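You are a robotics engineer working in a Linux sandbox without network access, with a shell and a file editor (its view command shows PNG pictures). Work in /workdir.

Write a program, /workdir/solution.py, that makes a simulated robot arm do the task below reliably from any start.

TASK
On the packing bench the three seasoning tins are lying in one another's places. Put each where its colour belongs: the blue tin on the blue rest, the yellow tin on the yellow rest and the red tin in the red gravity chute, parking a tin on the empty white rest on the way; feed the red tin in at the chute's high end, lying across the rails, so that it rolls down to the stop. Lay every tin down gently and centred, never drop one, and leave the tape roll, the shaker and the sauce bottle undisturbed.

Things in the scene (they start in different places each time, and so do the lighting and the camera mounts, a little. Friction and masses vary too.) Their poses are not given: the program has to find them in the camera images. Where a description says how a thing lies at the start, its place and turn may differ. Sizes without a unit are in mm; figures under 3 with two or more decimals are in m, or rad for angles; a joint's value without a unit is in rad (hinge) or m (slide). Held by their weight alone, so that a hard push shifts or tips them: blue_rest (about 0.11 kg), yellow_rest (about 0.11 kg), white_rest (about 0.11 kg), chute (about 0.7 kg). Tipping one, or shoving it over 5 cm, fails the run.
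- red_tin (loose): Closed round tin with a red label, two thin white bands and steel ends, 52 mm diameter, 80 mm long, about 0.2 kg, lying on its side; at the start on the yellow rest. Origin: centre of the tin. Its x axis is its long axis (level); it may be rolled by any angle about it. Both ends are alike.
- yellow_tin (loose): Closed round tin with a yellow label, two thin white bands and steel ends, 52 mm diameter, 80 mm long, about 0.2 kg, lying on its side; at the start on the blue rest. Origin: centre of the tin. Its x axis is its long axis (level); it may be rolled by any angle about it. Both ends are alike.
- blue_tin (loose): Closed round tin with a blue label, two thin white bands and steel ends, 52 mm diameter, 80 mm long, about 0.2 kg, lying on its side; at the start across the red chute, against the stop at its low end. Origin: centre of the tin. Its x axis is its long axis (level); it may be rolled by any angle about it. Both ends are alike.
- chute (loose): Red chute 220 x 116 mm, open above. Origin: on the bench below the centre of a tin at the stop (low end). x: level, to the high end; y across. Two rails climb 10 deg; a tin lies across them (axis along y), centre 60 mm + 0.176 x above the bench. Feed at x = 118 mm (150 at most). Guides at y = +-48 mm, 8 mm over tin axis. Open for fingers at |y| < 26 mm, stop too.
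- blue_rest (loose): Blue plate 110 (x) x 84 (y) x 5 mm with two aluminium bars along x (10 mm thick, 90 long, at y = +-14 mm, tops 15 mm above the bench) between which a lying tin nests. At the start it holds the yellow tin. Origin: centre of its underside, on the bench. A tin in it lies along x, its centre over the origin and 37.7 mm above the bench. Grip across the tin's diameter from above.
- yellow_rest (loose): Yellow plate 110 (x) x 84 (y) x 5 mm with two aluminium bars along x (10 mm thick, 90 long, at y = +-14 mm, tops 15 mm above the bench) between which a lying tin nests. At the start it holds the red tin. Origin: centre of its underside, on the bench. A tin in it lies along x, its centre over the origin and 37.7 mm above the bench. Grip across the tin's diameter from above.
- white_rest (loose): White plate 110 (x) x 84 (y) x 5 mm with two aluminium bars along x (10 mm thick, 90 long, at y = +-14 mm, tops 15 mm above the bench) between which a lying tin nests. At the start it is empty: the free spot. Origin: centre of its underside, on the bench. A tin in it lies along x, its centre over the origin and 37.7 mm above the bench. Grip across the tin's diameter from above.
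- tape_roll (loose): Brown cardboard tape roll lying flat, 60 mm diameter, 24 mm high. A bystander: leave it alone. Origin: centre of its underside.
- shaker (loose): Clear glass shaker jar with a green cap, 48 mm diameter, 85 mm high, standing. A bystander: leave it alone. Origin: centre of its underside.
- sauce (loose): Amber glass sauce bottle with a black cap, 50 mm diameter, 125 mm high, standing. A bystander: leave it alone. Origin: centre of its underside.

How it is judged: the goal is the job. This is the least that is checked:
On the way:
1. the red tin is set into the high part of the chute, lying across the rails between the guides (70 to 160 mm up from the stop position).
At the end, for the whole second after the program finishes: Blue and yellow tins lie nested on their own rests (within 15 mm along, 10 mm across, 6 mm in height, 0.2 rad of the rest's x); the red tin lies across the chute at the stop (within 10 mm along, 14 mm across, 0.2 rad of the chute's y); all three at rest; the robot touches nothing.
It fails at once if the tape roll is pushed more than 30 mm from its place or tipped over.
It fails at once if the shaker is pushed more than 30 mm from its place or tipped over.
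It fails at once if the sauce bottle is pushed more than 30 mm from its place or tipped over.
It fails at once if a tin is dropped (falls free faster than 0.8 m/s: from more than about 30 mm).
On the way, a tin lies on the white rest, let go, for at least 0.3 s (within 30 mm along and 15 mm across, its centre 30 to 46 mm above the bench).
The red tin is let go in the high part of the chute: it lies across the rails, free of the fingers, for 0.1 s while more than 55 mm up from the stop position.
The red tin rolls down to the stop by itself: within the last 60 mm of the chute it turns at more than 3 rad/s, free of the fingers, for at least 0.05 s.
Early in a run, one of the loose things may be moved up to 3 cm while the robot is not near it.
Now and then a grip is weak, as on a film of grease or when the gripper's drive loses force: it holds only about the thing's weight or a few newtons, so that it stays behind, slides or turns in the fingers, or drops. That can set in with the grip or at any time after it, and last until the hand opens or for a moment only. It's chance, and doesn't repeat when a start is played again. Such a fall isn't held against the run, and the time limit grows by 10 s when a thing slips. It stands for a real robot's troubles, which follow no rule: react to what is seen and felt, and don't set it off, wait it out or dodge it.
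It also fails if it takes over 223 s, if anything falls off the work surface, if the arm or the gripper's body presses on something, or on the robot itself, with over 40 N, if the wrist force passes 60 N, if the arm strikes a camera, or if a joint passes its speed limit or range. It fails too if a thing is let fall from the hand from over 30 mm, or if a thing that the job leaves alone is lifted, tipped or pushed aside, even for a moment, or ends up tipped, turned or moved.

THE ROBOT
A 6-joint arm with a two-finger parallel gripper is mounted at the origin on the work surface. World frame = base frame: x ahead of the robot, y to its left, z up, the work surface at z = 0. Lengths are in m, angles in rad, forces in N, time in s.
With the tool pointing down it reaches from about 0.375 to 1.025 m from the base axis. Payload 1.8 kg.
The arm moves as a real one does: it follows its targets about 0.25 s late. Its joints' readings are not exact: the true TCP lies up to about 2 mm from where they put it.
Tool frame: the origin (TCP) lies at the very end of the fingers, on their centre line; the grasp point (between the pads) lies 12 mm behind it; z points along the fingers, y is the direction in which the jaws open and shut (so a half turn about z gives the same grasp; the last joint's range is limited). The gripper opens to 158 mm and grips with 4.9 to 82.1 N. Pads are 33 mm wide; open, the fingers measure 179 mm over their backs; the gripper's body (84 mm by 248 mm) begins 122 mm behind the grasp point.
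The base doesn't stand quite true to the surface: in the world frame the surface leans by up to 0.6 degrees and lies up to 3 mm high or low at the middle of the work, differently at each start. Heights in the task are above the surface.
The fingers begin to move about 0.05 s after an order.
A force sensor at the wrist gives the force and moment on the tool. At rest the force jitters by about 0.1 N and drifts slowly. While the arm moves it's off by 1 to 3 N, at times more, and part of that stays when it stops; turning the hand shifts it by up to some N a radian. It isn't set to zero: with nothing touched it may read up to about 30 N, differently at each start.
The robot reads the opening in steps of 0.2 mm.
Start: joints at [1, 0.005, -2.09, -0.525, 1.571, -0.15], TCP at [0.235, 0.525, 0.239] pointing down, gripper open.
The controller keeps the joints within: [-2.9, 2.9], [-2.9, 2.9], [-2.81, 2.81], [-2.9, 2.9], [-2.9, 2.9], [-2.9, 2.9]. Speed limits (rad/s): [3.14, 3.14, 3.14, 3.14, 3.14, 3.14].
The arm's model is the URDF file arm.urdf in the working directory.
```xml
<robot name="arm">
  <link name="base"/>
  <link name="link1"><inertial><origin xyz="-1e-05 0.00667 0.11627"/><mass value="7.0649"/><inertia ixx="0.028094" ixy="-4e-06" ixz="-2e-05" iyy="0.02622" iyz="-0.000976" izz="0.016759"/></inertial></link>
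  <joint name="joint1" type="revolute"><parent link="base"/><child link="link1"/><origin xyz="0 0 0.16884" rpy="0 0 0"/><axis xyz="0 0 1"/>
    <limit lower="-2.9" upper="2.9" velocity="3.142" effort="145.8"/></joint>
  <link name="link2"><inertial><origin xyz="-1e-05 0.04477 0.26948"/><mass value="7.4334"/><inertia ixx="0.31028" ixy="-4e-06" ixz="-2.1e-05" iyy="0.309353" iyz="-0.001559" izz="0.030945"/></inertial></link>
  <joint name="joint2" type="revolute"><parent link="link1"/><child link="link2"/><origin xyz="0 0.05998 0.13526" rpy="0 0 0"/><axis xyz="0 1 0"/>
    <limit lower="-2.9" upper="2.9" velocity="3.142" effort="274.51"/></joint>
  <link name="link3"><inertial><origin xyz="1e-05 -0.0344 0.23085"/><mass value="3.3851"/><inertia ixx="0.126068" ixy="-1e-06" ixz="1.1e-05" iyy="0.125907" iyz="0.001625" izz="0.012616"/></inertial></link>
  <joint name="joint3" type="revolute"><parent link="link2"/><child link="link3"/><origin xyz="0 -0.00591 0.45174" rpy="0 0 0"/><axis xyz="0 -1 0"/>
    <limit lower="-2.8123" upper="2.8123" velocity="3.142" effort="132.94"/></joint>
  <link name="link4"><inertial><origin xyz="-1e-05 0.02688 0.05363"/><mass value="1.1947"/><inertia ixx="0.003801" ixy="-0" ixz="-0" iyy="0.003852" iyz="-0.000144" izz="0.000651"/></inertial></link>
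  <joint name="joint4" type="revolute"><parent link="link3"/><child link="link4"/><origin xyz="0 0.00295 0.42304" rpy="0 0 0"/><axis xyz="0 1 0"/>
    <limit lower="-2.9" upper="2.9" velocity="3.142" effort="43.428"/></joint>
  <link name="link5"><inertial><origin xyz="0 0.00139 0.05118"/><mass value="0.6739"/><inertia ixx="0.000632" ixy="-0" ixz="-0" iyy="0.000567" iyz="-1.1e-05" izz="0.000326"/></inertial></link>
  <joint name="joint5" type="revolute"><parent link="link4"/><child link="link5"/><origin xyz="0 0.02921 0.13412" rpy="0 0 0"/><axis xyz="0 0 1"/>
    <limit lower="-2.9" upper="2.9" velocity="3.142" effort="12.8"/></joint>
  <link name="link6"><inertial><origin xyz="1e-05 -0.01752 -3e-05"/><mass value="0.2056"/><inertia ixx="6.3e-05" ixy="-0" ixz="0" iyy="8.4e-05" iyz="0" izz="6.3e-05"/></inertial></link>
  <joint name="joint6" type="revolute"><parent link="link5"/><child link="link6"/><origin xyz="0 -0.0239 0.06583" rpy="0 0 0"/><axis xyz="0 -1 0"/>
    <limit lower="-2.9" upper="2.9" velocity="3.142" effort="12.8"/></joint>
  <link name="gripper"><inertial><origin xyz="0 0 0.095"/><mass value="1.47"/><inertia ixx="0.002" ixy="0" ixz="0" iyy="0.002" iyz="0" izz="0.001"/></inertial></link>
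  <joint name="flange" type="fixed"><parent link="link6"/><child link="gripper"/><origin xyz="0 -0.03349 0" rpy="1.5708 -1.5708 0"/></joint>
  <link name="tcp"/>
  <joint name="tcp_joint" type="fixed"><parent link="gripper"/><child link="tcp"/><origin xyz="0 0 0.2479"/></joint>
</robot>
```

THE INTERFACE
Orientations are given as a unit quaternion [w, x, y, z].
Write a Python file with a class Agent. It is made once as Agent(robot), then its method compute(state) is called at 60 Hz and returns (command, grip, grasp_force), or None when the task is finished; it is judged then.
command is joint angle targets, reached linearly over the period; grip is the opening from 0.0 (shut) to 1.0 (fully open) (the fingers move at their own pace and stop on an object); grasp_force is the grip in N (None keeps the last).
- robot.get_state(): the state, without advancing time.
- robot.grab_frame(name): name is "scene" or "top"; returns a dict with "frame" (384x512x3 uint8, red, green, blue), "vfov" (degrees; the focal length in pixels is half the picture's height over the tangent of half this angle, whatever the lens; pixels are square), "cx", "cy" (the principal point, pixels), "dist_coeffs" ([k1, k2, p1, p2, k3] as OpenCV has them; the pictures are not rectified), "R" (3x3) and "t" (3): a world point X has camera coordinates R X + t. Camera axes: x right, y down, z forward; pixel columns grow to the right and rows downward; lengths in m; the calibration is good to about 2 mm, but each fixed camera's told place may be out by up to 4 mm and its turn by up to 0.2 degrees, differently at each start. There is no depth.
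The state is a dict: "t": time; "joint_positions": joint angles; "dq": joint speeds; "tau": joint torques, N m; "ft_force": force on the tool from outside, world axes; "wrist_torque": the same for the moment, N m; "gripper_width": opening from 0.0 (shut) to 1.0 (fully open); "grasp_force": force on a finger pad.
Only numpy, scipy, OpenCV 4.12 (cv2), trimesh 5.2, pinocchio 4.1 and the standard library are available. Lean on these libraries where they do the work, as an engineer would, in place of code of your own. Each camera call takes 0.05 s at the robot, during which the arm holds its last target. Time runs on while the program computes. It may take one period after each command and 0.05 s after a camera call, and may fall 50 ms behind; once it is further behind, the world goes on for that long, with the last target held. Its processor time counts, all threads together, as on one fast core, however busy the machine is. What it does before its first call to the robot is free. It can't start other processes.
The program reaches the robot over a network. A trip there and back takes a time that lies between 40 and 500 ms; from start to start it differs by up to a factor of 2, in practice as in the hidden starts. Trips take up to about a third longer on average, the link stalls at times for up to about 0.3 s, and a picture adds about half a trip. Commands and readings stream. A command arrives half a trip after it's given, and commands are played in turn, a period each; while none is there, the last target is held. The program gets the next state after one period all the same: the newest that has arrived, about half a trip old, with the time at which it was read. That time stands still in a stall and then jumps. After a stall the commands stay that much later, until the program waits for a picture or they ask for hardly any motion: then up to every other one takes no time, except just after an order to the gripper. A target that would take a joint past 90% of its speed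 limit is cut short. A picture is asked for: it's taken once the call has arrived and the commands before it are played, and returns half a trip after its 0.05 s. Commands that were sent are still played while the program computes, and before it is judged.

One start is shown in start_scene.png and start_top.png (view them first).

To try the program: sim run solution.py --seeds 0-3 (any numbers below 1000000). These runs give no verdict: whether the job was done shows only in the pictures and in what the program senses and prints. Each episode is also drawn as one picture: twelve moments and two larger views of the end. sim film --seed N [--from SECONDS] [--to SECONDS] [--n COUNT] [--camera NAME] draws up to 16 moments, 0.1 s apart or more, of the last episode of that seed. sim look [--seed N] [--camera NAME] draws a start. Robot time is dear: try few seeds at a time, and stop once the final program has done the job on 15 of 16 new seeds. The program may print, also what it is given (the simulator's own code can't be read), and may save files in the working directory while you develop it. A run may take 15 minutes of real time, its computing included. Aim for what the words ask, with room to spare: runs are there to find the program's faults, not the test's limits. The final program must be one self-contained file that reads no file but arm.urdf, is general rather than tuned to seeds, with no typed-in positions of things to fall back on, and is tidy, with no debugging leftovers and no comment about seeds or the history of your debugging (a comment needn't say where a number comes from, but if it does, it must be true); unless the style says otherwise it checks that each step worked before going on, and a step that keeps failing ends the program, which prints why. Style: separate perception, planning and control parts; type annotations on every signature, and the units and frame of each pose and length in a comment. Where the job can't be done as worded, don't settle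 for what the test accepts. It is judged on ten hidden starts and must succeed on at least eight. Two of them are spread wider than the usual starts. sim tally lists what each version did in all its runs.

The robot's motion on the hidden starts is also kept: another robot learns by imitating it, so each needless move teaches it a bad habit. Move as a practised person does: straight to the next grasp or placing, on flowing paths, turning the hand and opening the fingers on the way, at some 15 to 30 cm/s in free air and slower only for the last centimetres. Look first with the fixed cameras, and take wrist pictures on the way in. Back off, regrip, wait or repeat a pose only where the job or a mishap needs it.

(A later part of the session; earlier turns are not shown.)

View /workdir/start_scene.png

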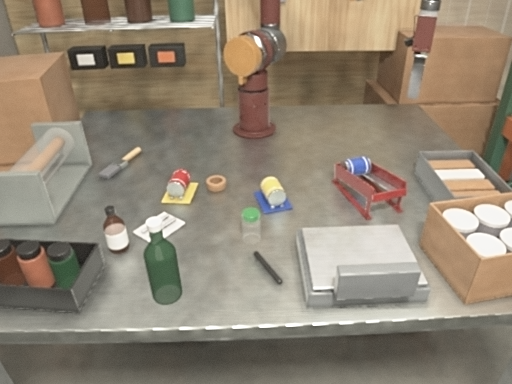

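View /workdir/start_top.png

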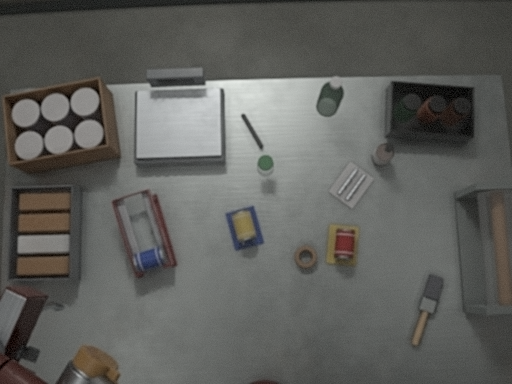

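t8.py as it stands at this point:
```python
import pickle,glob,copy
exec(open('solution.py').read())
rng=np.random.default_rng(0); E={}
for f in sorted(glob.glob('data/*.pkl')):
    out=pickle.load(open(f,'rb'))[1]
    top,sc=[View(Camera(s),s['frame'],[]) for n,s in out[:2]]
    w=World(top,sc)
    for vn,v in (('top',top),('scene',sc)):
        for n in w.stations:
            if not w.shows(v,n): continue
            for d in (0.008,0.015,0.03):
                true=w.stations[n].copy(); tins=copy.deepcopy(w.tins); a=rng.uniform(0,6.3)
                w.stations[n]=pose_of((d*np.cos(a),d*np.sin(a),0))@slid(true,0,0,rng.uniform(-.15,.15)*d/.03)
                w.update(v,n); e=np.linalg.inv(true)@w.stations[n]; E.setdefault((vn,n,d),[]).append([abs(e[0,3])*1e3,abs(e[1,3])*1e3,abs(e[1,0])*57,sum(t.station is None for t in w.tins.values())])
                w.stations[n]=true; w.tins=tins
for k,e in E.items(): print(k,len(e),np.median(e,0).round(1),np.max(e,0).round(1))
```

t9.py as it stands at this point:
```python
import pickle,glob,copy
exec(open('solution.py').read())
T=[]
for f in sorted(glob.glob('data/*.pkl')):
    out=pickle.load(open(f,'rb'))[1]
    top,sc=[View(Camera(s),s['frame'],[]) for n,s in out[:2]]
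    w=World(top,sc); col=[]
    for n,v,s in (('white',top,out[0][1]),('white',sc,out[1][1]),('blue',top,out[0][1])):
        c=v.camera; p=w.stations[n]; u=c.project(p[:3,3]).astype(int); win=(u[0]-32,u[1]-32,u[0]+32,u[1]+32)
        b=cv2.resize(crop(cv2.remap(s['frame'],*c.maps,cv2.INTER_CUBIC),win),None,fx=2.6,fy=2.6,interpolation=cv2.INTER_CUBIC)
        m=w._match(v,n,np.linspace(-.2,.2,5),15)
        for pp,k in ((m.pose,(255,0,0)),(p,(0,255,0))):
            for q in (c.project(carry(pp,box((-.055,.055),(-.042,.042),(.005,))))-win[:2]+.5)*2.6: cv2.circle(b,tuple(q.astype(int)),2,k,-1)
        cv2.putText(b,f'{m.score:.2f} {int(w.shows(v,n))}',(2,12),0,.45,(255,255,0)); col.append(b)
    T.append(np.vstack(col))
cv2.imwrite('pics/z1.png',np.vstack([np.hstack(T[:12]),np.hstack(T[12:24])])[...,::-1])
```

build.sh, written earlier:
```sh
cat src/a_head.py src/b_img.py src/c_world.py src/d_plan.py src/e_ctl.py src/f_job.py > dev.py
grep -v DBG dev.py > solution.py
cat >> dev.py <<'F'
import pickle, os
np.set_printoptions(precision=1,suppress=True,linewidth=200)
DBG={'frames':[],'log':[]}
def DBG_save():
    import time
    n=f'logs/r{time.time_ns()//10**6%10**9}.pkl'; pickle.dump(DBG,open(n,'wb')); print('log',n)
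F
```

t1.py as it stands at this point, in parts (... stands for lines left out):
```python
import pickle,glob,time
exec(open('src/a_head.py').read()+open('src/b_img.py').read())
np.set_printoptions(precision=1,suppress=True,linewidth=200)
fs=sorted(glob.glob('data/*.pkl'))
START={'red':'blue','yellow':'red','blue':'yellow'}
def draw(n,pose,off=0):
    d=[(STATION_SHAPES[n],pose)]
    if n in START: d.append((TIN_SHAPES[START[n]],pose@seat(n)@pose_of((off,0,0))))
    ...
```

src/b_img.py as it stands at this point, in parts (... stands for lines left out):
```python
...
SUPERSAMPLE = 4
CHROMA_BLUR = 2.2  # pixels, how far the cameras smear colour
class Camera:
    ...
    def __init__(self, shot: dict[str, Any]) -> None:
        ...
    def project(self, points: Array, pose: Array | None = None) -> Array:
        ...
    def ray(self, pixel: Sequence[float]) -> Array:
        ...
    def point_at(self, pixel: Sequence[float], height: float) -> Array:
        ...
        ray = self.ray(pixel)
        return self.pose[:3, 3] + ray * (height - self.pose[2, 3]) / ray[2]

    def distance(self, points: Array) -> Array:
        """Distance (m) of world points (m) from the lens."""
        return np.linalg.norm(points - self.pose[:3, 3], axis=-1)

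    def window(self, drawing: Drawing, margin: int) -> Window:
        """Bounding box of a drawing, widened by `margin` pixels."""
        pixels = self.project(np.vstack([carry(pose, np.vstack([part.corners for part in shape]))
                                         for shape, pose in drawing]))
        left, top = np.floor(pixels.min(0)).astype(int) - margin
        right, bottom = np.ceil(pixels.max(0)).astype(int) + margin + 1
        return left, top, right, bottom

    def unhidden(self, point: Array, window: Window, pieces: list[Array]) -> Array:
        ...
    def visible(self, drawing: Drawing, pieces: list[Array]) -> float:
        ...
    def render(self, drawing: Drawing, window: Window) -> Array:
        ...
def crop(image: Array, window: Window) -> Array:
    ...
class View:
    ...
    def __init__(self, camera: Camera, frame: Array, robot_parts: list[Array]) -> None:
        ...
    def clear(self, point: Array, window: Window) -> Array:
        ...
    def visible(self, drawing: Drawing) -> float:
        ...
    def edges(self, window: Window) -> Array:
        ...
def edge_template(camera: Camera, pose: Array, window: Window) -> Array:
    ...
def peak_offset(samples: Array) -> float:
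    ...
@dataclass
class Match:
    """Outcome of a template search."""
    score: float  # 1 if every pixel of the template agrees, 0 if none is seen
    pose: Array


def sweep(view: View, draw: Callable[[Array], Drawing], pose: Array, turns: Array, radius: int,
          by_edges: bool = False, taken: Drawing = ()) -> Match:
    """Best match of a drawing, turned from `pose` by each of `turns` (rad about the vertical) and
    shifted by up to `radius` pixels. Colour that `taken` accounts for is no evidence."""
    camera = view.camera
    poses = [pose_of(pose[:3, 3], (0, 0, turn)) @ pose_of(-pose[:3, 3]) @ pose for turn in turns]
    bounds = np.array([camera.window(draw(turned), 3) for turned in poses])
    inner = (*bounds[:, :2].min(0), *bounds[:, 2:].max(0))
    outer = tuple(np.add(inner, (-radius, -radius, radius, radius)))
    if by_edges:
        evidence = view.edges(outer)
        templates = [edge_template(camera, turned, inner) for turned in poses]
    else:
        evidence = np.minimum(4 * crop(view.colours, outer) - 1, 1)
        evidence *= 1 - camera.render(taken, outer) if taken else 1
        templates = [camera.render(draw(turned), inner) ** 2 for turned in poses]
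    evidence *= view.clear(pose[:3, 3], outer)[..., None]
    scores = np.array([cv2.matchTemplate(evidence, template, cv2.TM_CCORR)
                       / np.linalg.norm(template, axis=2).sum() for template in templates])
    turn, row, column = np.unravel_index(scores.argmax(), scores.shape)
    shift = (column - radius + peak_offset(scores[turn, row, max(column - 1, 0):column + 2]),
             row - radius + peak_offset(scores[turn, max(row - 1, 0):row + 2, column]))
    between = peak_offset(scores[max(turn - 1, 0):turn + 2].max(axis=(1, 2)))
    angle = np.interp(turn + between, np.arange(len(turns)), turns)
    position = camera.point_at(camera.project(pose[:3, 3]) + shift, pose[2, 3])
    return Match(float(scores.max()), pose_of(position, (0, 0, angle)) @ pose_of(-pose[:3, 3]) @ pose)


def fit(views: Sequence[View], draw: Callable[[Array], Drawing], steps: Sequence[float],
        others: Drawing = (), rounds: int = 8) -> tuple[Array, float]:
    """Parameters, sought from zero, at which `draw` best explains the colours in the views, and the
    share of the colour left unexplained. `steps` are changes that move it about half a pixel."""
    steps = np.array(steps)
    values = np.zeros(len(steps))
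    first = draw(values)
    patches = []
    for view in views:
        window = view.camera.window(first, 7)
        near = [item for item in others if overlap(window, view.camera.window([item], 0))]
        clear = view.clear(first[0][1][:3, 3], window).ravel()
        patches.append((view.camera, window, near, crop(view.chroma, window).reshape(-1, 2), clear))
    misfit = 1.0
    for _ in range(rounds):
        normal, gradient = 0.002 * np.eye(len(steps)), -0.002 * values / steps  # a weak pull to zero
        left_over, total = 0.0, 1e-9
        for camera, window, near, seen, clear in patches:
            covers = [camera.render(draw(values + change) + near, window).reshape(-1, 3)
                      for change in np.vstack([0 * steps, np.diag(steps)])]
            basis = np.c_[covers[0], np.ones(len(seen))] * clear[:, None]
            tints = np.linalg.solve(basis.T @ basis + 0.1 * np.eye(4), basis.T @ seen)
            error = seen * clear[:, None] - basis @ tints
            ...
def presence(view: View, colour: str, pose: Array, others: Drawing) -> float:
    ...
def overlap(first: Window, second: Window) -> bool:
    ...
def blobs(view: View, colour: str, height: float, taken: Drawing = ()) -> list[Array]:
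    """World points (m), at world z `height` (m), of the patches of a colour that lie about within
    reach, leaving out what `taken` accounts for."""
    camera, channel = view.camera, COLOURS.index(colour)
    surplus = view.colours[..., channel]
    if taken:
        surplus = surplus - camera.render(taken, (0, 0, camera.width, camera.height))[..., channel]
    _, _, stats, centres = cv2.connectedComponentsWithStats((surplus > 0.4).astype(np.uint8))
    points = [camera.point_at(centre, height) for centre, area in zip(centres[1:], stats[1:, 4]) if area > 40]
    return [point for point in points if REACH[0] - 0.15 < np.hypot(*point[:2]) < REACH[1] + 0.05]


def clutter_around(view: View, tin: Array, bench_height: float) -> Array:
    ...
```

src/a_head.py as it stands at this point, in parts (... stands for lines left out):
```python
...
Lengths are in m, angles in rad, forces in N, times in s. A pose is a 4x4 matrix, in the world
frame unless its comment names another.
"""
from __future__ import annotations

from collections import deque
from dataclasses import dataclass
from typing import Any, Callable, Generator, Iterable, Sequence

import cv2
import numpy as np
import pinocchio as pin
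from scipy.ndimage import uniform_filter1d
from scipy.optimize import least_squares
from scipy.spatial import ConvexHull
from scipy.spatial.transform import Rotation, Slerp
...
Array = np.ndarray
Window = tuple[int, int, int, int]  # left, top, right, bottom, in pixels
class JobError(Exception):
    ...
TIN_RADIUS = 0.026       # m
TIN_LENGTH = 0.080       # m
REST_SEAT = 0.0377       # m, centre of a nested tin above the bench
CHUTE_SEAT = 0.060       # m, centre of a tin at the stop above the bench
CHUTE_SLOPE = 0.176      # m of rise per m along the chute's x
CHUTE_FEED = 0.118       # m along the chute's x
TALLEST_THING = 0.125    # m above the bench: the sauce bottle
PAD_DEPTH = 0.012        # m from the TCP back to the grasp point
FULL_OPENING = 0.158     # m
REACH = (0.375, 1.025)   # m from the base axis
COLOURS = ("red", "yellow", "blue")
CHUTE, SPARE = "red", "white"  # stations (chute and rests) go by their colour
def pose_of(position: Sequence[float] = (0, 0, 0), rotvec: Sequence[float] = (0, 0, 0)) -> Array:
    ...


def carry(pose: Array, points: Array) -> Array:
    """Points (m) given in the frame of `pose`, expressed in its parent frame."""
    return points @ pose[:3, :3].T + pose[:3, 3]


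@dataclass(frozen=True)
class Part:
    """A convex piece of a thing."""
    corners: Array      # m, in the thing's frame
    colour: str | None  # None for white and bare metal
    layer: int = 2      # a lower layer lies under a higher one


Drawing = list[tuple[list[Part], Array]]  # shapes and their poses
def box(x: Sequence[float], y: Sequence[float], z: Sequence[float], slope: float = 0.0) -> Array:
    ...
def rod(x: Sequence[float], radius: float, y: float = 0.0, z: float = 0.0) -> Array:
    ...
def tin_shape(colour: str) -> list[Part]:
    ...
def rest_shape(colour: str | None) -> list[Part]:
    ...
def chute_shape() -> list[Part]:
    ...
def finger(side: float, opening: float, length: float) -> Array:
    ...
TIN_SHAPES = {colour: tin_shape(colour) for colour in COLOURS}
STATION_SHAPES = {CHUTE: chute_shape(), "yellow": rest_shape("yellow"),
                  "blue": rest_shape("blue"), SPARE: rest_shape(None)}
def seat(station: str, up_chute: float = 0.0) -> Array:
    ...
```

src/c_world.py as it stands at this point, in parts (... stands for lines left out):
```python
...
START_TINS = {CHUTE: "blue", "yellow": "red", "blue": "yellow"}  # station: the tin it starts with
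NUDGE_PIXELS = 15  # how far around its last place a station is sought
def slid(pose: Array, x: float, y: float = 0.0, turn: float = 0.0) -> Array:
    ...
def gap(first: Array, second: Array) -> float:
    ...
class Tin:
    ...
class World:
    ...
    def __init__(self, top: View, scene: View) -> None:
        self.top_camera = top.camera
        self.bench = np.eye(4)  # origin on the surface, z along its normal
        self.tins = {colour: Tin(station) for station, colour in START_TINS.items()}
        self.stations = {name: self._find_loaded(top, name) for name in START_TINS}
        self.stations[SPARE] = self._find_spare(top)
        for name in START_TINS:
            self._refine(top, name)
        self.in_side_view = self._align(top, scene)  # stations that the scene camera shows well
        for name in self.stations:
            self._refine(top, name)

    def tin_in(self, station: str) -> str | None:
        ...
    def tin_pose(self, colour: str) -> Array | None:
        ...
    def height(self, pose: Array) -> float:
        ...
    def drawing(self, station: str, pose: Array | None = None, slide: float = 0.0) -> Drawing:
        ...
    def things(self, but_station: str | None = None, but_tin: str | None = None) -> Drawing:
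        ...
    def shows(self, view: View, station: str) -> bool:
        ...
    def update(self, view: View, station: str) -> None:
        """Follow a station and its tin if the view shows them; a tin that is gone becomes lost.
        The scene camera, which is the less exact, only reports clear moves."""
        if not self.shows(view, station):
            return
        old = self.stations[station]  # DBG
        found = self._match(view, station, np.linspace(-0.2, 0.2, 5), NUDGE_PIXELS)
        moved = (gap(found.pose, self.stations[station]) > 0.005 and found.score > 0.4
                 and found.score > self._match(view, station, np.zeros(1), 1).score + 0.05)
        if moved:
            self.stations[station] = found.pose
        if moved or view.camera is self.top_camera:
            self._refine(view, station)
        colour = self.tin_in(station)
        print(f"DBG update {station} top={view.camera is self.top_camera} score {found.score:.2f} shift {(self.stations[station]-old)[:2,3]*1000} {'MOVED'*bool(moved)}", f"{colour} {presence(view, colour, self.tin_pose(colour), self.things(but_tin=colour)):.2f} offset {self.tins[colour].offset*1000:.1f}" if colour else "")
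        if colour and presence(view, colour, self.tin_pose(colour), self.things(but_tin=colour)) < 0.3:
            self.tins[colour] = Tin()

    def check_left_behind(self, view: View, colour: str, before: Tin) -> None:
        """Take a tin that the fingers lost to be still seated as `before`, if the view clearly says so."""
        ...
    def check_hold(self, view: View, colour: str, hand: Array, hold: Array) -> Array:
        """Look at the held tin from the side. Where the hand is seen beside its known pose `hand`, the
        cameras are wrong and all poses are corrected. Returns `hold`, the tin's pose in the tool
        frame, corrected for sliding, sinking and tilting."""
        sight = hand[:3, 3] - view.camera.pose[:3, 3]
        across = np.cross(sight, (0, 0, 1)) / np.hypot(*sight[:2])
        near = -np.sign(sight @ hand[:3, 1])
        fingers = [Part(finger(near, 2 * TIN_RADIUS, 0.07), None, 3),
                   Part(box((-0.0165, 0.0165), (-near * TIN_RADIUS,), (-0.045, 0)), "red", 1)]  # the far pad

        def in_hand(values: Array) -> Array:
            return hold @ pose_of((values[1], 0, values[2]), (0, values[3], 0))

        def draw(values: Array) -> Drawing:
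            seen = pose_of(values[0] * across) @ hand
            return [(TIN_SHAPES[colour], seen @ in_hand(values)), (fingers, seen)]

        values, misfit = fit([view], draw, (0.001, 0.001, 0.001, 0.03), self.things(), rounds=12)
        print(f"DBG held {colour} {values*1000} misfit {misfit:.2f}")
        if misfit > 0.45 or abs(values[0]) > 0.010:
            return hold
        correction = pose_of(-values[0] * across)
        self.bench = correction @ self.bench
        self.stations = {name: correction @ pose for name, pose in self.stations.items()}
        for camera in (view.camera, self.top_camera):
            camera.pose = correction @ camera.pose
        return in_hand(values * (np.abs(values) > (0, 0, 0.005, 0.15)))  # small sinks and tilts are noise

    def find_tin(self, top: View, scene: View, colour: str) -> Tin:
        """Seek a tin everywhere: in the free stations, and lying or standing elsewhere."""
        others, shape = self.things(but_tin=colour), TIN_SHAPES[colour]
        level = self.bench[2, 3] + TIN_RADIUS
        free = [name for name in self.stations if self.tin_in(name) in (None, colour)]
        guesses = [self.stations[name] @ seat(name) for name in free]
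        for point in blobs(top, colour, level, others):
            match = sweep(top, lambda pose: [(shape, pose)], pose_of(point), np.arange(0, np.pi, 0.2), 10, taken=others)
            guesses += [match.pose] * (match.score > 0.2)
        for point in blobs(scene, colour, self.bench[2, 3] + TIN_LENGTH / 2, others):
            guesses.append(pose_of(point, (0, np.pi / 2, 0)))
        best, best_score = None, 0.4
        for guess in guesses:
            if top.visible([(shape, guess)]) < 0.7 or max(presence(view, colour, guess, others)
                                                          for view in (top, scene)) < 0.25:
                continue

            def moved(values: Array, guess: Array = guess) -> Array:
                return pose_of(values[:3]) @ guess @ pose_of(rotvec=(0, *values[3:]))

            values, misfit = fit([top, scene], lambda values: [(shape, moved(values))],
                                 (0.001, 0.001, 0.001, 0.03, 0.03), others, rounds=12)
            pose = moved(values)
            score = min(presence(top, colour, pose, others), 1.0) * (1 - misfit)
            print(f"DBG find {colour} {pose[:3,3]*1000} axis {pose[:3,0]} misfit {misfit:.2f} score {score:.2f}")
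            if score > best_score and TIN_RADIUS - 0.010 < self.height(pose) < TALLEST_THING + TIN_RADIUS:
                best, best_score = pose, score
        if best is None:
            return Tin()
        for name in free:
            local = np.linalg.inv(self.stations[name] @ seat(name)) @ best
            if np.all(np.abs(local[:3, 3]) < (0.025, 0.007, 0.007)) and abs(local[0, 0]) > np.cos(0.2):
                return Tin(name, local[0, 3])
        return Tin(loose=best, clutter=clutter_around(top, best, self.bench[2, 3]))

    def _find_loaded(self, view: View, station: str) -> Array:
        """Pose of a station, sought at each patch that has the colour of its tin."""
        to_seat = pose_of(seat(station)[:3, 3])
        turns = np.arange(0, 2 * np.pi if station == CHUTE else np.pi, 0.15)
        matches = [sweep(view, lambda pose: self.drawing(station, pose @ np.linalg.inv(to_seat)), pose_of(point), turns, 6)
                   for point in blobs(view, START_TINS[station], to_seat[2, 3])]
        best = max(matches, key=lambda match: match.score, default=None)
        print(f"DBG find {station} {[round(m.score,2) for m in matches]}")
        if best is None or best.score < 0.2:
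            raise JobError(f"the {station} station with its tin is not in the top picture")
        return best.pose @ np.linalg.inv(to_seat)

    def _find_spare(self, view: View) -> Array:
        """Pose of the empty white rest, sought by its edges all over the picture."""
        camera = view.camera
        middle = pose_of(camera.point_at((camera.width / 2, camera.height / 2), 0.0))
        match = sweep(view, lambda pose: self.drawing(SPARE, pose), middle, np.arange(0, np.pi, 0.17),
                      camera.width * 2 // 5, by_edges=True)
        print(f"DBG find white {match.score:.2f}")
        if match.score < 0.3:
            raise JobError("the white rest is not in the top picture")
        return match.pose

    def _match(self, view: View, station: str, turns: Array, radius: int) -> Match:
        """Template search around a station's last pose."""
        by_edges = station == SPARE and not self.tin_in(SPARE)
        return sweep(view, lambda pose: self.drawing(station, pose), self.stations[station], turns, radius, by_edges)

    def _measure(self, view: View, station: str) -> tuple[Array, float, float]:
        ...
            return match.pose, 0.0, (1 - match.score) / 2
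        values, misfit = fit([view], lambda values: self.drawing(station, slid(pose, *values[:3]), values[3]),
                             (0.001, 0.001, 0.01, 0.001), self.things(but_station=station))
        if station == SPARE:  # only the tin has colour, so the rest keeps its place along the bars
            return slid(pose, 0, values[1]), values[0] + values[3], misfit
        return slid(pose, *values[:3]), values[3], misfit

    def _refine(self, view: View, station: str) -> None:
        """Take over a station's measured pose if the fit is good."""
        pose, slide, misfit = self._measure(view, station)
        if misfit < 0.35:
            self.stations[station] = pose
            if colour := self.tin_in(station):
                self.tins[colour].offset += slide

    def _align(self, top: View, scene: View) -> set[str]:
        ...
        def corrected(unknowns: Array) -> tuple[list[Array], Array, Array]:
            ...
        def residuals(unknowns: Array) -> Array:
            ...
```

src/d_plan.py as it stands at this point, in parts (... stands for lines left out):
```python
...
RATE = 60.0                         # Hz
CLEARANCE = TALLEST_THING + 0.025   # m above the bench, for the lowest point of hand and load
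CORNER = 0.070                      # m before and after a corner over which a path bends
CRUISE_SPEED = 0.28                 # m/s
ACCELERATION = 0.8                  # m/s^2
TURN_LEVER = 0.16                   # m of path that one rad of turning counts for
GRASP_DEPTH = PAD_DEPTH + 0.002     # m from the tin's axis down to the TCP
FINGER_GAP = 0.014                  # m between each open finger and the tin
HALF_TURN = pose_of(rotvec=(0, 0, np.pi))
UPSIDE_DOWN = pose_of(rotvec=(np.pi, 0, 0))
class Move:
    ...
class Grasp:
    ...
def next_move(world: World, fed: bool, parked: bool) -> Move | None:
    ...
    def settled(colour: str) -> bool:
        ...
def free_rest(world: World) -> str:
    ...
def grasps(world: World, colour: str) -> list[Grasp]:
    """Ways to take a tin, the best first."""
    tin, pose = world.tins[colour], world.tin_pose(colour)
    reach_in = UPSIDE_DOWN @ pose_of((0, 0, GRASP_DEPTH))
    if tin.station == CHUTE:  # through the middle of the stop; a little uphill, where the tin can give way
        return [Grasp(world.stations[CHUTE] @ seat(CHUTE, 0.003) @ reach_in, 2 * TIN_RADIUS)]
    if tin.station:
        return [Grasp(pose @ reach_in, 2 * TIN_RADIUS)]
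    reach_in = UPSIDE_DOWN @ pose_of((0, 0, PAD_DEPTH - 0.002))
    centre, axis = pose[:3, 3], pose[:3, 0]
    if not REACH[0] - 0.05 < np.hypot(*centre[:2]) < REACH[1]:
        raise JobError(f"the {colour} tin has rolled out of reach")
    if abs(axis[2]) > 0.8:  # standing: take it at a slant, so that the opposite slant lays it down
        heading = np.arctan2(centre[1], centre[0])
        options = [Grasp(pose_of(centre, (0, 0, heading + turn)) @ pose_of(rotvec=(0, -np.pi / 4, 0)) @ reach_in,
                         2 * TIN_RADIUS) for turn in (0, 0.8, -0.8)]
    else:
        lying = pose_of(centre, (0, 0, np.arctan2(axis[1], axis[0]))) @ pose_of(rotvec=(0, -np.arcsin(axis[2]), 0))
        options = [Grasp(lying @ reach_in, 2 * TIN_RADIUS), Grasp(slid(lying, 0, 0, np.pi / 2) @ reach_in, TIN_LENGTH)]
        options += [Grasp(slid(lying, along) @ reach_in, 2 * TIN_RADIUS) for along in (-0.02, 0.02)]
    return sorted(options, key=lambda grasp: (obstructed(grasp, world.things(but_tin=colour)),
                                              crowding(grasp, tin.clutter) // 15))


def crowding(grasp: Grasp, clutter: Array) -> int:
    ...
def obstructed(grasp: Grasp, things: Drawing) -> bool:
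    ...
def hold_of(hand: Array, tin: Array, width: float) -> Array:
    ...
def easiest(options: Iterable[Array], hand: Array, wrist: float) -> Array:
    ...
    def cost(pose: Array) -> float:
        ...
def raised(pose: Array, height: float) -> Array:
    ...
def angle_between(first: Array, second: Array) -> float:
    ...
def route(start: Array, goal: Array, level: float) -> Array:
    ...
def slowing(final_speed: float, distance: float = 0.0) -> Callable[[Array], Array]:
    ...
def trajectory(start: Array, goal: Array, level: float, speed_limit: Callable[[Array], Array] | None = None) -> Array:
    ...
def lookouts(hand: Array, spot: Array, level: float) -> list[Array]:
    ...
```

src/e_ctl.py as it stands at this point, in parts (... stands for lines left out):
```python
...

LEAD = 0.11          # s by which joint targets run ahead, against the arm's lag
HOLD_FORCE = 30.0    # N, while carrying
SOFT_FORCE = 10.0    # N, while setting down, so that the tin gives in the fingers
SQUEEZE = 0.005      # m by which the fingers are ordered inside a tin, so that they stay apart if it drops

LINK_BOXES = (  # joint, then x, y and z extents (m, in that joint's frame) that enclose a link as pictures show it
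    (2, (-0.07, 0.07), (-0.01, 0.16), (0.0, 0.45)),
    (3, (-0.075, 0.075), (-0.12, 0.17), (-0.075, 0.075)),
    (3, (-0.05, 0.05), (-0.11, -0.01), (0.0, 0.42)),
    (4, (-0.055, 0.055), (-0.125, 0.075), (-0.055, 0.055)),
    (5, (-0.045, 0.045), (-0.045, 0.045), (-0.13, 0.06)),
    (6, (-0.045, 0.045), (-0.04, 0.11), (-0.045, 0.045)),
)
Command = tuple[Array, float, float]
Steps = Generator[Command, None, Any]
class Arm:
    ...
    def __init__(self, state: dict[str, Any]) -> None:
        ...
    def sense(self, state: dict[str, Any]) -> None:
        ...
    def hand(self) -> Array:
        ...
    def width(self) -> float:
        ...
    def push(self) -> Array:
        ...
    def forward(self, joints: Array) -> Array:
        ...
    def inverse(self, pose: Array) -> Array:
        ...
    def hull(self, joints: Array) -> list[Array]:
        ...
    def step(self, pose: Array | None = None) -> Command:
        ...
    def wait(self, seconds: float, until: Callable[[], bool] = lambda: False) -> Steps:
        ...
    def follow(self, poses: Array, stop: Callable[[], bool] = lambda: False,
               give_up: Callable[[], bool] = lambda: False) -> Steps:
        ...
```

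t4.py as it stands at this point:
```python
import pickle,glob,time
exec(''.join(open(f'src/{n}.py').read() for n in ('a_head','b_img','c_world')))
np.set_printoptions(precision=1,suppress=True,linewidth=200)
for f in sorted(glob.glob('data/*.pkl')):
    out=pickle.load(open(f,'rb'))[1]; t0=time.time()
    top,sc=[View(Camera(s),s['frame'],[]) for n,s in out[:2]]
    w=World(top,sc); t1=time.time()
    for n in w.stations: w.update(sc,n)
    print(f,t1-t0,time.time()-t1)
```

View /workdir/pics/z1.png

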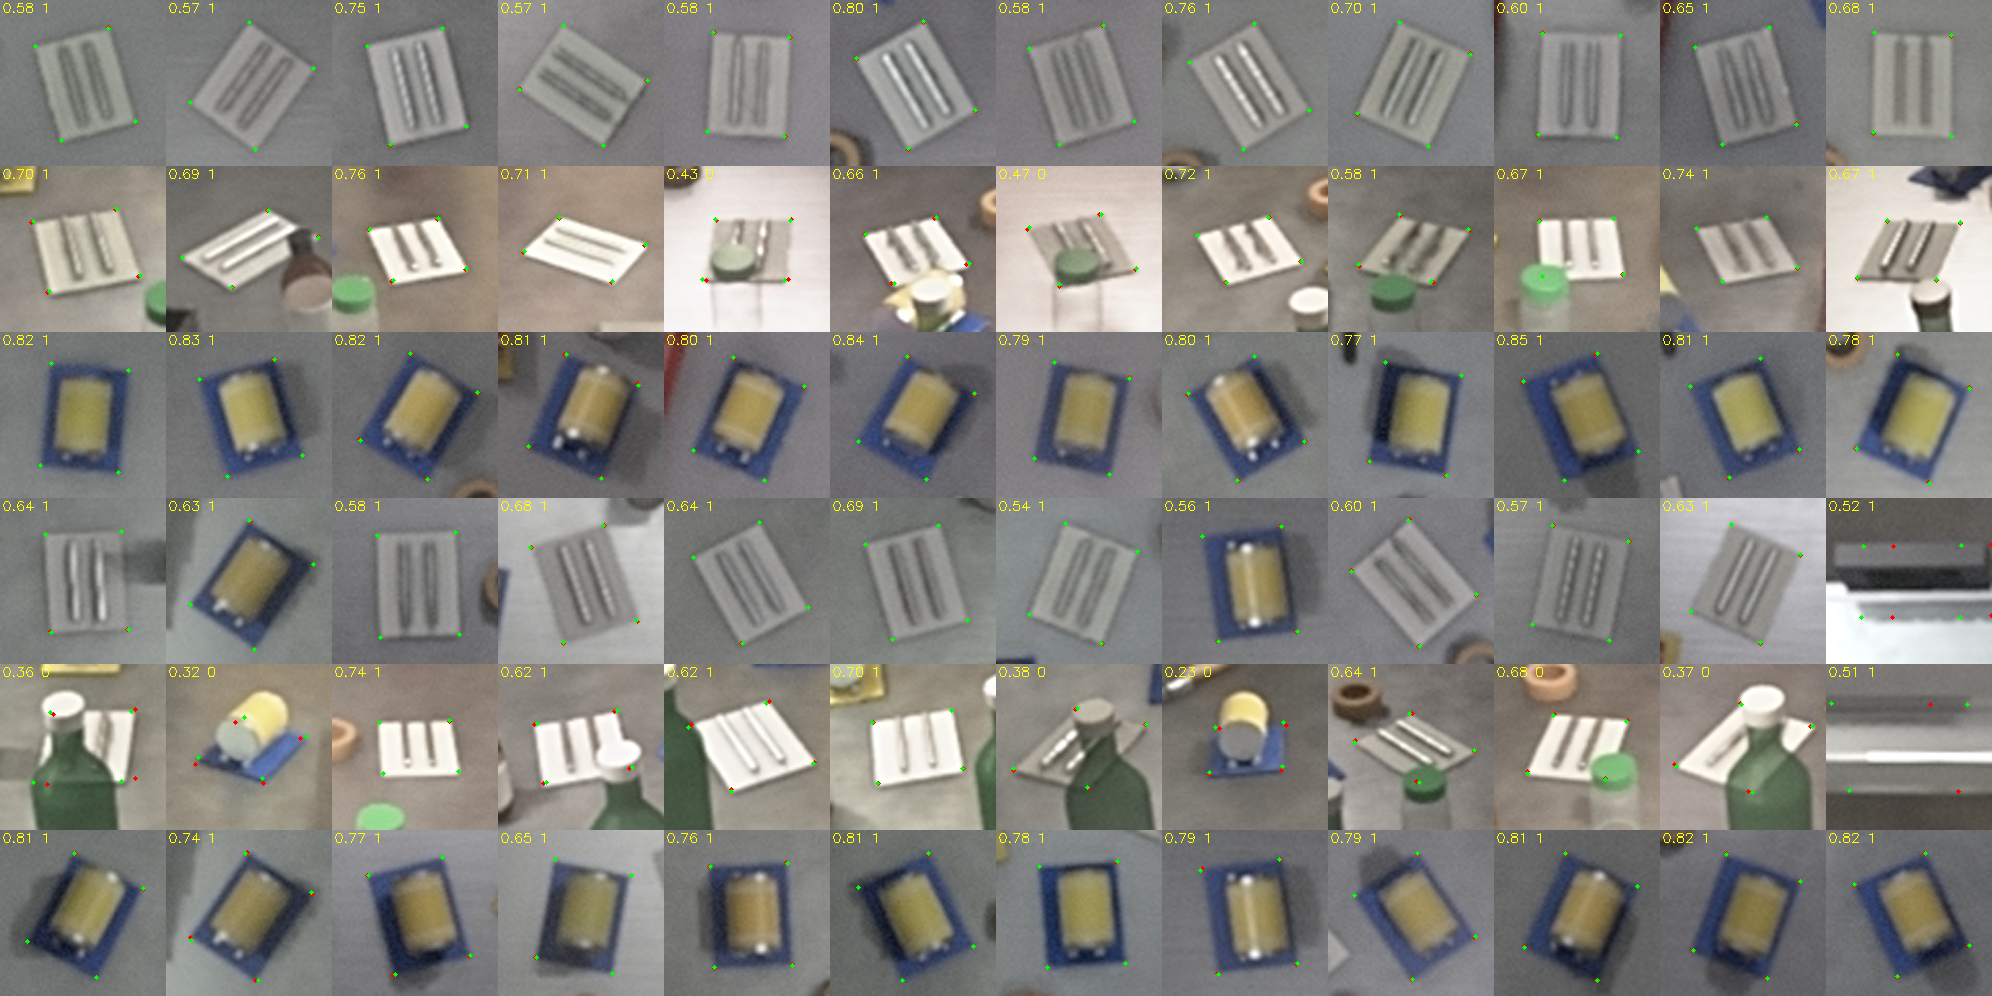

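```bash
cd /workdir; python - <<'E'
def rep(s,a,b):
    assert a in s,a
    return s.replace(a,b)
s=open('src/b_img.py').read()
a=s.index("def sweep("); b=s.index("def fit(")
s=s[:a]+'''def sweep(view: View, draw: Callable[[Array], Drawing], pose: Array, turns: Array, radius: int,
          by_edges: bool = False, taken: Drawing = ()) -> Iterator[Match]:
    """Matches, the best first, of a drawing that is turned from `pose` by each of `turns` (rad about the
    vertical) and shifted by up to `radius` pixels. What `taken` colours is no evidence."""
    camera = view.camera
    upright = pose_of(-pose[:3, 3]) @ pose
    poses = [pose_of(pose[:3, 3], (0, 0, turn)) @ upright for turn in turns]
    bounds = np.array([camera.window(draw(turned), 3) for turned in poses])
    inner = (*bounds[:, :2].min(0), *bounds[:, 2:].max(0))
    outer = tuple(np.add(inner, (-radius, -radius, radius, radius)))
    if by_edges:
        evidence = view.edges(outer)
        templates = [edge_template(camera, turned, inner) for turned in poses]
    else:
        evidence = np.minimum(4 * crop(view.colours, outer) - 1, 1)
        templates = [camera.render(draw(turned), inner) ** 2 for turned in poses]
    evidence *= view.clear(pose[:3, 3], outer)[..., None]
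    if taken:
        cover = camera.render(taken, outer)
        evidence *= cover.sum(2, keepdims=True) < 0.15 if by_edges else 1 - cover
    scores = np.array([cv2.matchTemplate(evidence, template, cv2.TM_CCORR)
                       / np.linalg.norm(template, axis=2).sum() for template in templates])
    best = scores.max(0)
    while np.isfinite(best.max()):
        row, column = np.unravel_index(best.argmax(), best.shape)
        turn = scores[:, row, column].argmax()
        rows, columns, angles = (slice(max(index - 1, 0), index + 2) for index in (row, column, turn))
        shift = (column - radius + peak_offset(scores[turn, row, columns]),
                 row - radius + peak_offset(scores[turn, rows, column]))
        angle = np.interp(turn + peak_offset(scores[angles, rows, columns].max(axis=(1, 2))), range(len(turns)), turns)
        position = camera.point_at(camera.project(pose[:3, 3]) + shift, pose[2, 3])
        yield Match(float(best[row, column]), pose_of(position, (0, 0, angle)) @ upright)
        best[max(row - 20, 0):row + 21, max(column - 20, 0):column + 21] = -np.inf


def plainness(view: View, pose: Array) -> float:
    """How evenly bright and free of colour (1 at best) the plate of an empty rest at `pose` looks."""
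    spots = np.array([(x, y, 0.005) for x in np.linspace(-0.045, 0.045, 12) for y in (-0.034, -0.029, 0.029, 0.034)])
    pixels = view.camera.project(carry(pose, spots)).astype(np.float32)[None]
    grey, chroma = (cv2.remap(image, pixels, None, cv2.INTER_LINEAR)[0] for image in (view.grey, view.chroma))
    unevenness = np.abs(grey - np.median(grey)).mean() / (np.median(grey) + 1)
    darkness = max(0.7 - np.median(grey) / np.median(view.grey), 0)
    return float(1 - 2 * (unevenness + darkness) - 2 * max(np.linalg.norm(chroma, axis=1).mean() - 0.1, 0))


'''+s[b:]
open('src/b_img.py','w').write(s)
s=open('src/a_head.py').read()
s=rep(s,"Iterable, Sequence","Iterable, Iterator, Sequence")
s=rep(s,"from typing","from itertools import islice\nfrom typing")
open('src/a_head.py','w').write(s)
s=open('src/c_world.py').read()
s=rep(s,'''        self.stations[SPARE] = self._find_spare(top)
        for name in START_TINS:
            self._refine(top, name)
''','''        for name in START_TINS:
            self._refine(top, name)
        self.stations[SPARE] = self._find_spare(top, scene)
''')
s=rep(s,"match = sweep(top, lambda pose: [(shape, pose)], pose_of(point), np.arange(0, np.pi, 0.2), 10, taken=others)","match = next(sweep(top, lambda pose: [(shape, pose)], pose_of(point), np.arange(0, np.pi, 0.2), 10, taken=others))")
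s=rep(s,"[sweep(view, lambda pose: self.drawing(station, pose @ np.linalg.inv(to_seat)), pose_of(point), turns, 6)","[next(sweep(view, lambda pose: self.drawing(station, pose @ np.linalg.inv(to_seat)), pose_of(point), turns, 6))")
s=rep(s,"return sweep(view, lambda pose: self.drawing(station, pose), self.stations[station], turns, radius, by_edges)","return next(sweep(view, lambda pose: self.drawing(station, pose), self.stations[station], turns, radius, by_edges))")
a=s.index("    def _find_spare"); b=s.index("    def _match")
s=s[:a]+'''    def _find_spare(self, top: View, scene: View) -> Array:
        """Pose of the empty white rest: the place within reach that best shows its edges to both
        cameras and its plain plate to the top one."""
        def search(view: View, pose: Array, turns: Array, radius: int, taken: Drawing = ()) -> Iterator[Match]:
            return sweep(view, lambda turned: self.drawing(SPARE, turned), pose, turns, radius, True, taken)

        middle = pose_of(top.camera.point_at((top.camera.width / 2, top.camera.height / 2), 0.0))
        rough = search(top, middle, np.arange(0, np.pi, 0.17), top.camera.width * 2 // 5, self.things())
        candidates = []
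        for guess in islice((match for match in rough if in_reach(match.pose[:3, 3])), 8):
            above = next(search(top, guess.pose, np.linspace(-0.15, 0.15, 7), 4))
            side = next(search(scene, above.pose, np.zeros(1), 6))
            candidates.append(Match(above.score * plainness(top, above.pose) + side.score / 2, above.pose))
            DBG.setdefault('w', []).append((round(candidates[-1].score,2), round(above.score,2), round(plainness(top, above.pose),2), round(side.score,2)))
        best = max(candidates, key=lambda match: match.score)
        print("DBG white", sorted(DBG.pop('w'))[::-1][:3])
        if best.score < 0.4:
            raise JobError("the white rest is not in the pictures")
        return best.pose

'''+s[b:]
a=s.index("        old = self.stations[station]  # DBG"); b=s.index("        colour = self.tin_in(station)\n        print")
s=s[:a]+'''        old = self.stations[station]
        found = self._match(view, station, np.linspace(-0.2, 0.2, 5), NUDGE_PIXELS)
        if found.score > max(0.4, self._match(view, station, np.zeros(1), 1).score + 0.05):
            self.stations[station] = found.pose
        pose, slide, misfit = self._measure(view, station)
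        moved = True
        if view.camera is not self.top_camera:
            shift, across = (pose - old)[:3, 3], view.camera.across(old[:3, 3])
            moved = misfit < 0.25 and (abs(shift @ across) > 0.004 or gap(pose, old) > 0.008)
            slide *= abs(slide) > 0.008
            print(f"DBG   side {station} {shift[:2]*1000} across {shift@across*1000:.1f} misfit {misfit:.2f}")
        self.stations[station] = old
        if moved:
            self._accept(station, pose, slide, misfit)
'''+s[b:]
s=s.replace("{'MOVED'*bool(moved)}","{'MOVED'*(gap(self.stations[station],old)>0.004)}")
s=rep(s,'''    def _refine(self, view: View, station: str) -> None:
        """Take over a station's measured pose if the fit is good."""
        pose, slide, misfit = self._measure(view, station)
''','''    def _accept(self, station: str, pose: Array, slide: float, misfit: float) -> None:
        """Take over a station's measured pose and its tin's slide (m) if the fit is good."""
''')
s=s.replace("self._refine(top, name)","self._accept(name, *self._measure(top, name))")
s=rep(s,"        across = np.cross(sight, (0, 0, 1)) / np.hypot(*sight[:2])\n","        across = view.camera.across(hand[:3, 3])\n")
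open('src/c_world.py','w').write(s)
s=open('src/b_img.py').read()
s=rep(s,'''    def window(self''','''    def across(self, point: Array) -> Array:
        """The level world direction at right angles to the line of sight to a world point (m)."""
        sight = point - self.pose[:3, 3]
        return np.cross(sight, (0, 0, 1)) / np.hypot(*sight[:2])

    def window(self''')
s=rep(s,"if REACH[0] - 0.15 < np.hypot(*point[:2]) < REACH[1] + 0.05]","if in_reach(point, 0.15)]")
open('src/b_img.py','w').write(s)
s=open('src/a_head.py').read()
s=rep(s,'''@dataclass(frozen=True)
class Part''','''def in_reach(point: Array, slack: float = 0.05) -> bool:
    """Whether the downward hand can get to a world point (m), give or take `slack` (m) near the base."""
    return bool(REACH[0] - slack < np.hypot(*point[:2]) < REACH[1])


@dataclass(frozen=True)
class Part''')
open('src/a_head.py','w').write(s)
s=open('src/d_plan.py').read()
s=rep(s,"not REACH[0] - 0.05 < np.hypot(*centre[:2]) < REACH[1]","not in_reach(centre, 0.08)")
open('src/d_plan.py','w').write(s)
s=open('src/e_ctl.py').read()
a=s.index("    (2, (-0.07"); b=s.index(")\n\nCommand")
s=s[:a]+'''    (2, (-0.06, 0.06), (-0.01, 0.14), (0.0, 0.45)),
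    (3, (-0.055, 0.055), (-0.09, 0.145), (-0.055, 0.055)),
    (3, (-0.04, 0.04), (-0.095, -0.015), (0.0, 0.42)),
    (4, (-0.042, 0.042), (-0.105, 0.068), (-0.042, 0.042)),
    (5, (-0.04, 0.04), (-0.04, 0.04), (-0.13, 0.06)),
    (6, (-0.035, 0.035), (-0.04, 0.09), (-0.035, 0.035)),
'''+s[b:]
open('src/e_ctl.py','w').write(s)
E
sh build.sh; cat > t4.py <<'E'
import pickle,glob,time
exec(open('dev.py').read())
for f in sorted(glob.glob('data/*.pkl')):
    out=pickle.load(open(f,'rb'))[1]; t0=time.time()
    top,sc=[View(Camera(s),s['frame'],[]) for n,s in out[:2]]
    w=World(top,sc); t1=time.time()
    for n in w.stations: w.update(sc,n)
print('time',t1-t0,time.time()-t1)
E
export OMP_NUM_THREADS=1; python t4.py > o.txt; grep -E "DBG white|MOVED|time" o.txt; grep side o.txt | sed 's/.*across //' | sort -n | sed -n '1,3p;$p'; python t8.py; python t9.py
```

View /workdir/pics/z1.png

```text
DBG white [(0.91, 0.58, 0.97, 0.7), (0.58, 0.4, 0.94, 0.42), (0.48, 0.33, 0.94, 0.34)]
DBG white [(0.89, 0.57, 0.95, 0.69), (0.49, 0.38, 0.87, 0.32), (0.31, 0.32, 0.66, 0.2)]
DBG white [(1.1, 0.74, 0.97, 0.76), (0.52, 0.29, 0.87, 0.54), (0.47, 0.49, 0.7, 0.26)]
DBG white [(0.9, 0.56, 0.98, 0.72), (0.76, 0.54, 0.92, 0.52), (0.58, 0.47, 0.76, 0.45)]
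DBG white [(0.77, 0.58, 0.97, 0.42), (0.46, 0.34, 0.69, 0.45), (0.3, 0.37, 0.46, 0.27)]
DBG white [(1.07, 0.77, 0.95, 0.66), (0.57, 0.37, 0.92, 0.48), (0.45, 0.31, 0.89, 0.36)]
DBG white [(0.79, 0.58, 0.95, 0.47), (0.49, 0.34, 0.82, 0.43), (0.43, 0.28, 0.96, 0.32)]
DBG white [(1.07, 0.75, 0.96, 0.71), (0.61, 0.38, 0.95, 0.49), (0.51, 0.46, 0.71, 0.37)]
DBG white [(0.97, 0.7, 0.96, 0.59), (0.5, 0.35, 0.95, 0.34), (0.46, 0.38, 0.71, 0.38)]
DBG white [(0.91, 0.59, 0.98, 0.66), (0.65, 0.49, 0.89, 0.42), (0.62, 0.45, 0.92, 0.41)]
DBG white [(0.96, 0.64, 0.93, 0.73), (0.54, 0.31, 0.93, 0.52), (0.5, 0.37, 0.66, 0.51)]
DBG white [(0.99, 0.66, 0.98, 0.68), (0.51, 0.41, 0.78, 0.39), (0.48, 0.35, 0.81, 0.38)]
DBG white [(0.74, 0.62, 0.91, 0.34), (0.36, 0.33, 0.55, 0.35), (0.35, 0.33, 0.69, 0.23)]
DBG white [(1.0, 0.67, 0.96, 0.71), (0.47, 0.51, 0.63, 0.29), (0.39, 0.36, 0.76, 0.23)]
DBG white [(0.93, 0.58, 0.97, 0.73), (0.61, 0.52, 0.73, 0.47), (0.54, 0.48, 0.65, 0.45)]
DBG white [(0.95, 0.67, 0.96, 0.62), (0.4, 0.35, 0.86, 0.2), (0.37, 0.31, 0.85, 0.21)]
DBG white [(0.91, 0.63, 0.95, 0.63), (0.5, 0.33, 0.89, 0.4), (0.44, 0.33, 0.63, 0.46)]
DBG white [(1.02, 0.69, 0.97, 0.7), (0.54, 0.3, 0.89, 0.55), (0.51, 0.37, 0.79, 0.43)]
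DBG white [(0.7, 0.53, 0.97, 0.37), (0.61, 0.41, 0.91, 0.48), (0.43, 0.27, 0.95, 0.35)]
DBG white [(0.81, 0.58, 0.96, 0.51), (0.57, 0.36, 0.93, 0.47), (0.4, 0.41, 0.67, 0.24)]
DBG white [(0.91, 0.61, 0.97, 0.63), (0.51, 0.33, 0.93, 0.41), (0.44, 0.28, 0.64, 0.52)]
DBG white [(0.89, 0.58, 0.96, 0.68), (0.71, 0.51, 0.89, 0.5), (0.7, 0.48, 0.93, 0.5)]
DBG white [(0.8, 0.62, 0.97, 0.38), (0.64, 0.46, 0.89, 0.48), (0.33, 0.35, 0.28, 0.46)]
DBG white [(0.9, 0.58, 0.94, 0.71), (0.64, 0.51, 0.76, 0.49), (0.56, 0.41, 0.76, 0.5)]
time 1.3775997161865234 0.10077738761901855
-2.3 misfit 0.15
-2.2 misfit 0.17
-2.2 misfit 0.18
3.1 misfit 0.04
('top', 'red', 0.008) 24 [0.1 0.1 0.  0. ] [0.4 0.6 0.4 0. ]
('top', 'red', 0.015) 24 [0.1 0.1 0.  0. ] [0.3 0.5 0.3 0. ]
('top', 'red', 0.03) 24 [0.1 0.1 0.1 0. ] [0.5 0.6 0.3 0. ]
('top', 'yellow', 0.008) 24 [0.1 0.  0.2 0. ] [0.2 0.2 0.7 0. ]
('top', 'yellow', 0.015) 24 [0.  0.  0.2 0. ] [0.3 0.1 0.6 0. ]
('top', 'yellow', 0.03) 24 [0.  0.  0.2 0. ] [0.2 0.1 0.9 0. ]
('top', 'blue', 0.008) 24 [0.1 0.1 0.3 0. ] [0.4 0.3 1.4 0. ]
('top', 'blue', 0.015) 24 [0.1 0.  0.3 0. ] [0.4 0.2 1.  0. ]
('top', 'blue', 0.03) 24 [0.1 0.1 0.3 0. ] [0.6 0.3 1.9 0. ]
('top', 'white', 0.008) 24 [0.1 0.1 0.1 0. ] [0.5 0.6 0.7 0. ]
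('top', 'white', 0.015) 24 [0.1 0.1 0.1 0. ] [0.5 0.5 0.6 0. ]
('top', 'white', 0.03) 24 [0.1 0.1 0.1 0. ] [0.4 0.6 0.6 0. ]
('scene', 'red', 0.008) 24 [2.1 0.7 0.6 0. ] [8.  5.6 2.1 0. ]
('scene', 'red', 0.015) 24 [1.4 1.  0.5 0. ] [6.8 4.3 1.6 0. ]
('scene', 'red', 0.03) 24 [1.6 1.  0.5 0. ] [6.  4.  1.4 0. ]
('scene', 'yellow', 0.008) 22 [1.  1.  0.6 0. ] [8.  4.1 2.  0. ]
('scene', 'yellow', 0.015) 22 [0.9 0.8 0.7 0. ] [3.3 2.9 5.4 0. ]
('scene', 'yellow', 0.03) 22 [1.  0.9 1.  0. ] [2.6 3.1 5.  0. ]
('scene', 'blue', 0.008) 21 [1.2 0.6 0.6 0. ] [8.  6.7 2.3 0. ]
('scene', 'blue', 0.015) 21 [1.4 0.6 0.6 0. ] [5.  1.9 1.9 0. ]
('scene', 'blue', 0.03) 21 [1.5 0.6 0.8 0. ] [5.  1.8 2.4 0. ]
('scene', 'white', 0.008) 18 [1.5 1.5 0.6 0. ] [7.5 6.7 2.3 0. ]
('scene', 'white', 0.015) 18 [0.9 1.  0.6 0. ] [13.6  6.3  1.9  0. ]
('scene', 'white', 0.03) 18 [1.  1.1 0.5 0. ] [2.9 2.4 2.1 0. ]
```

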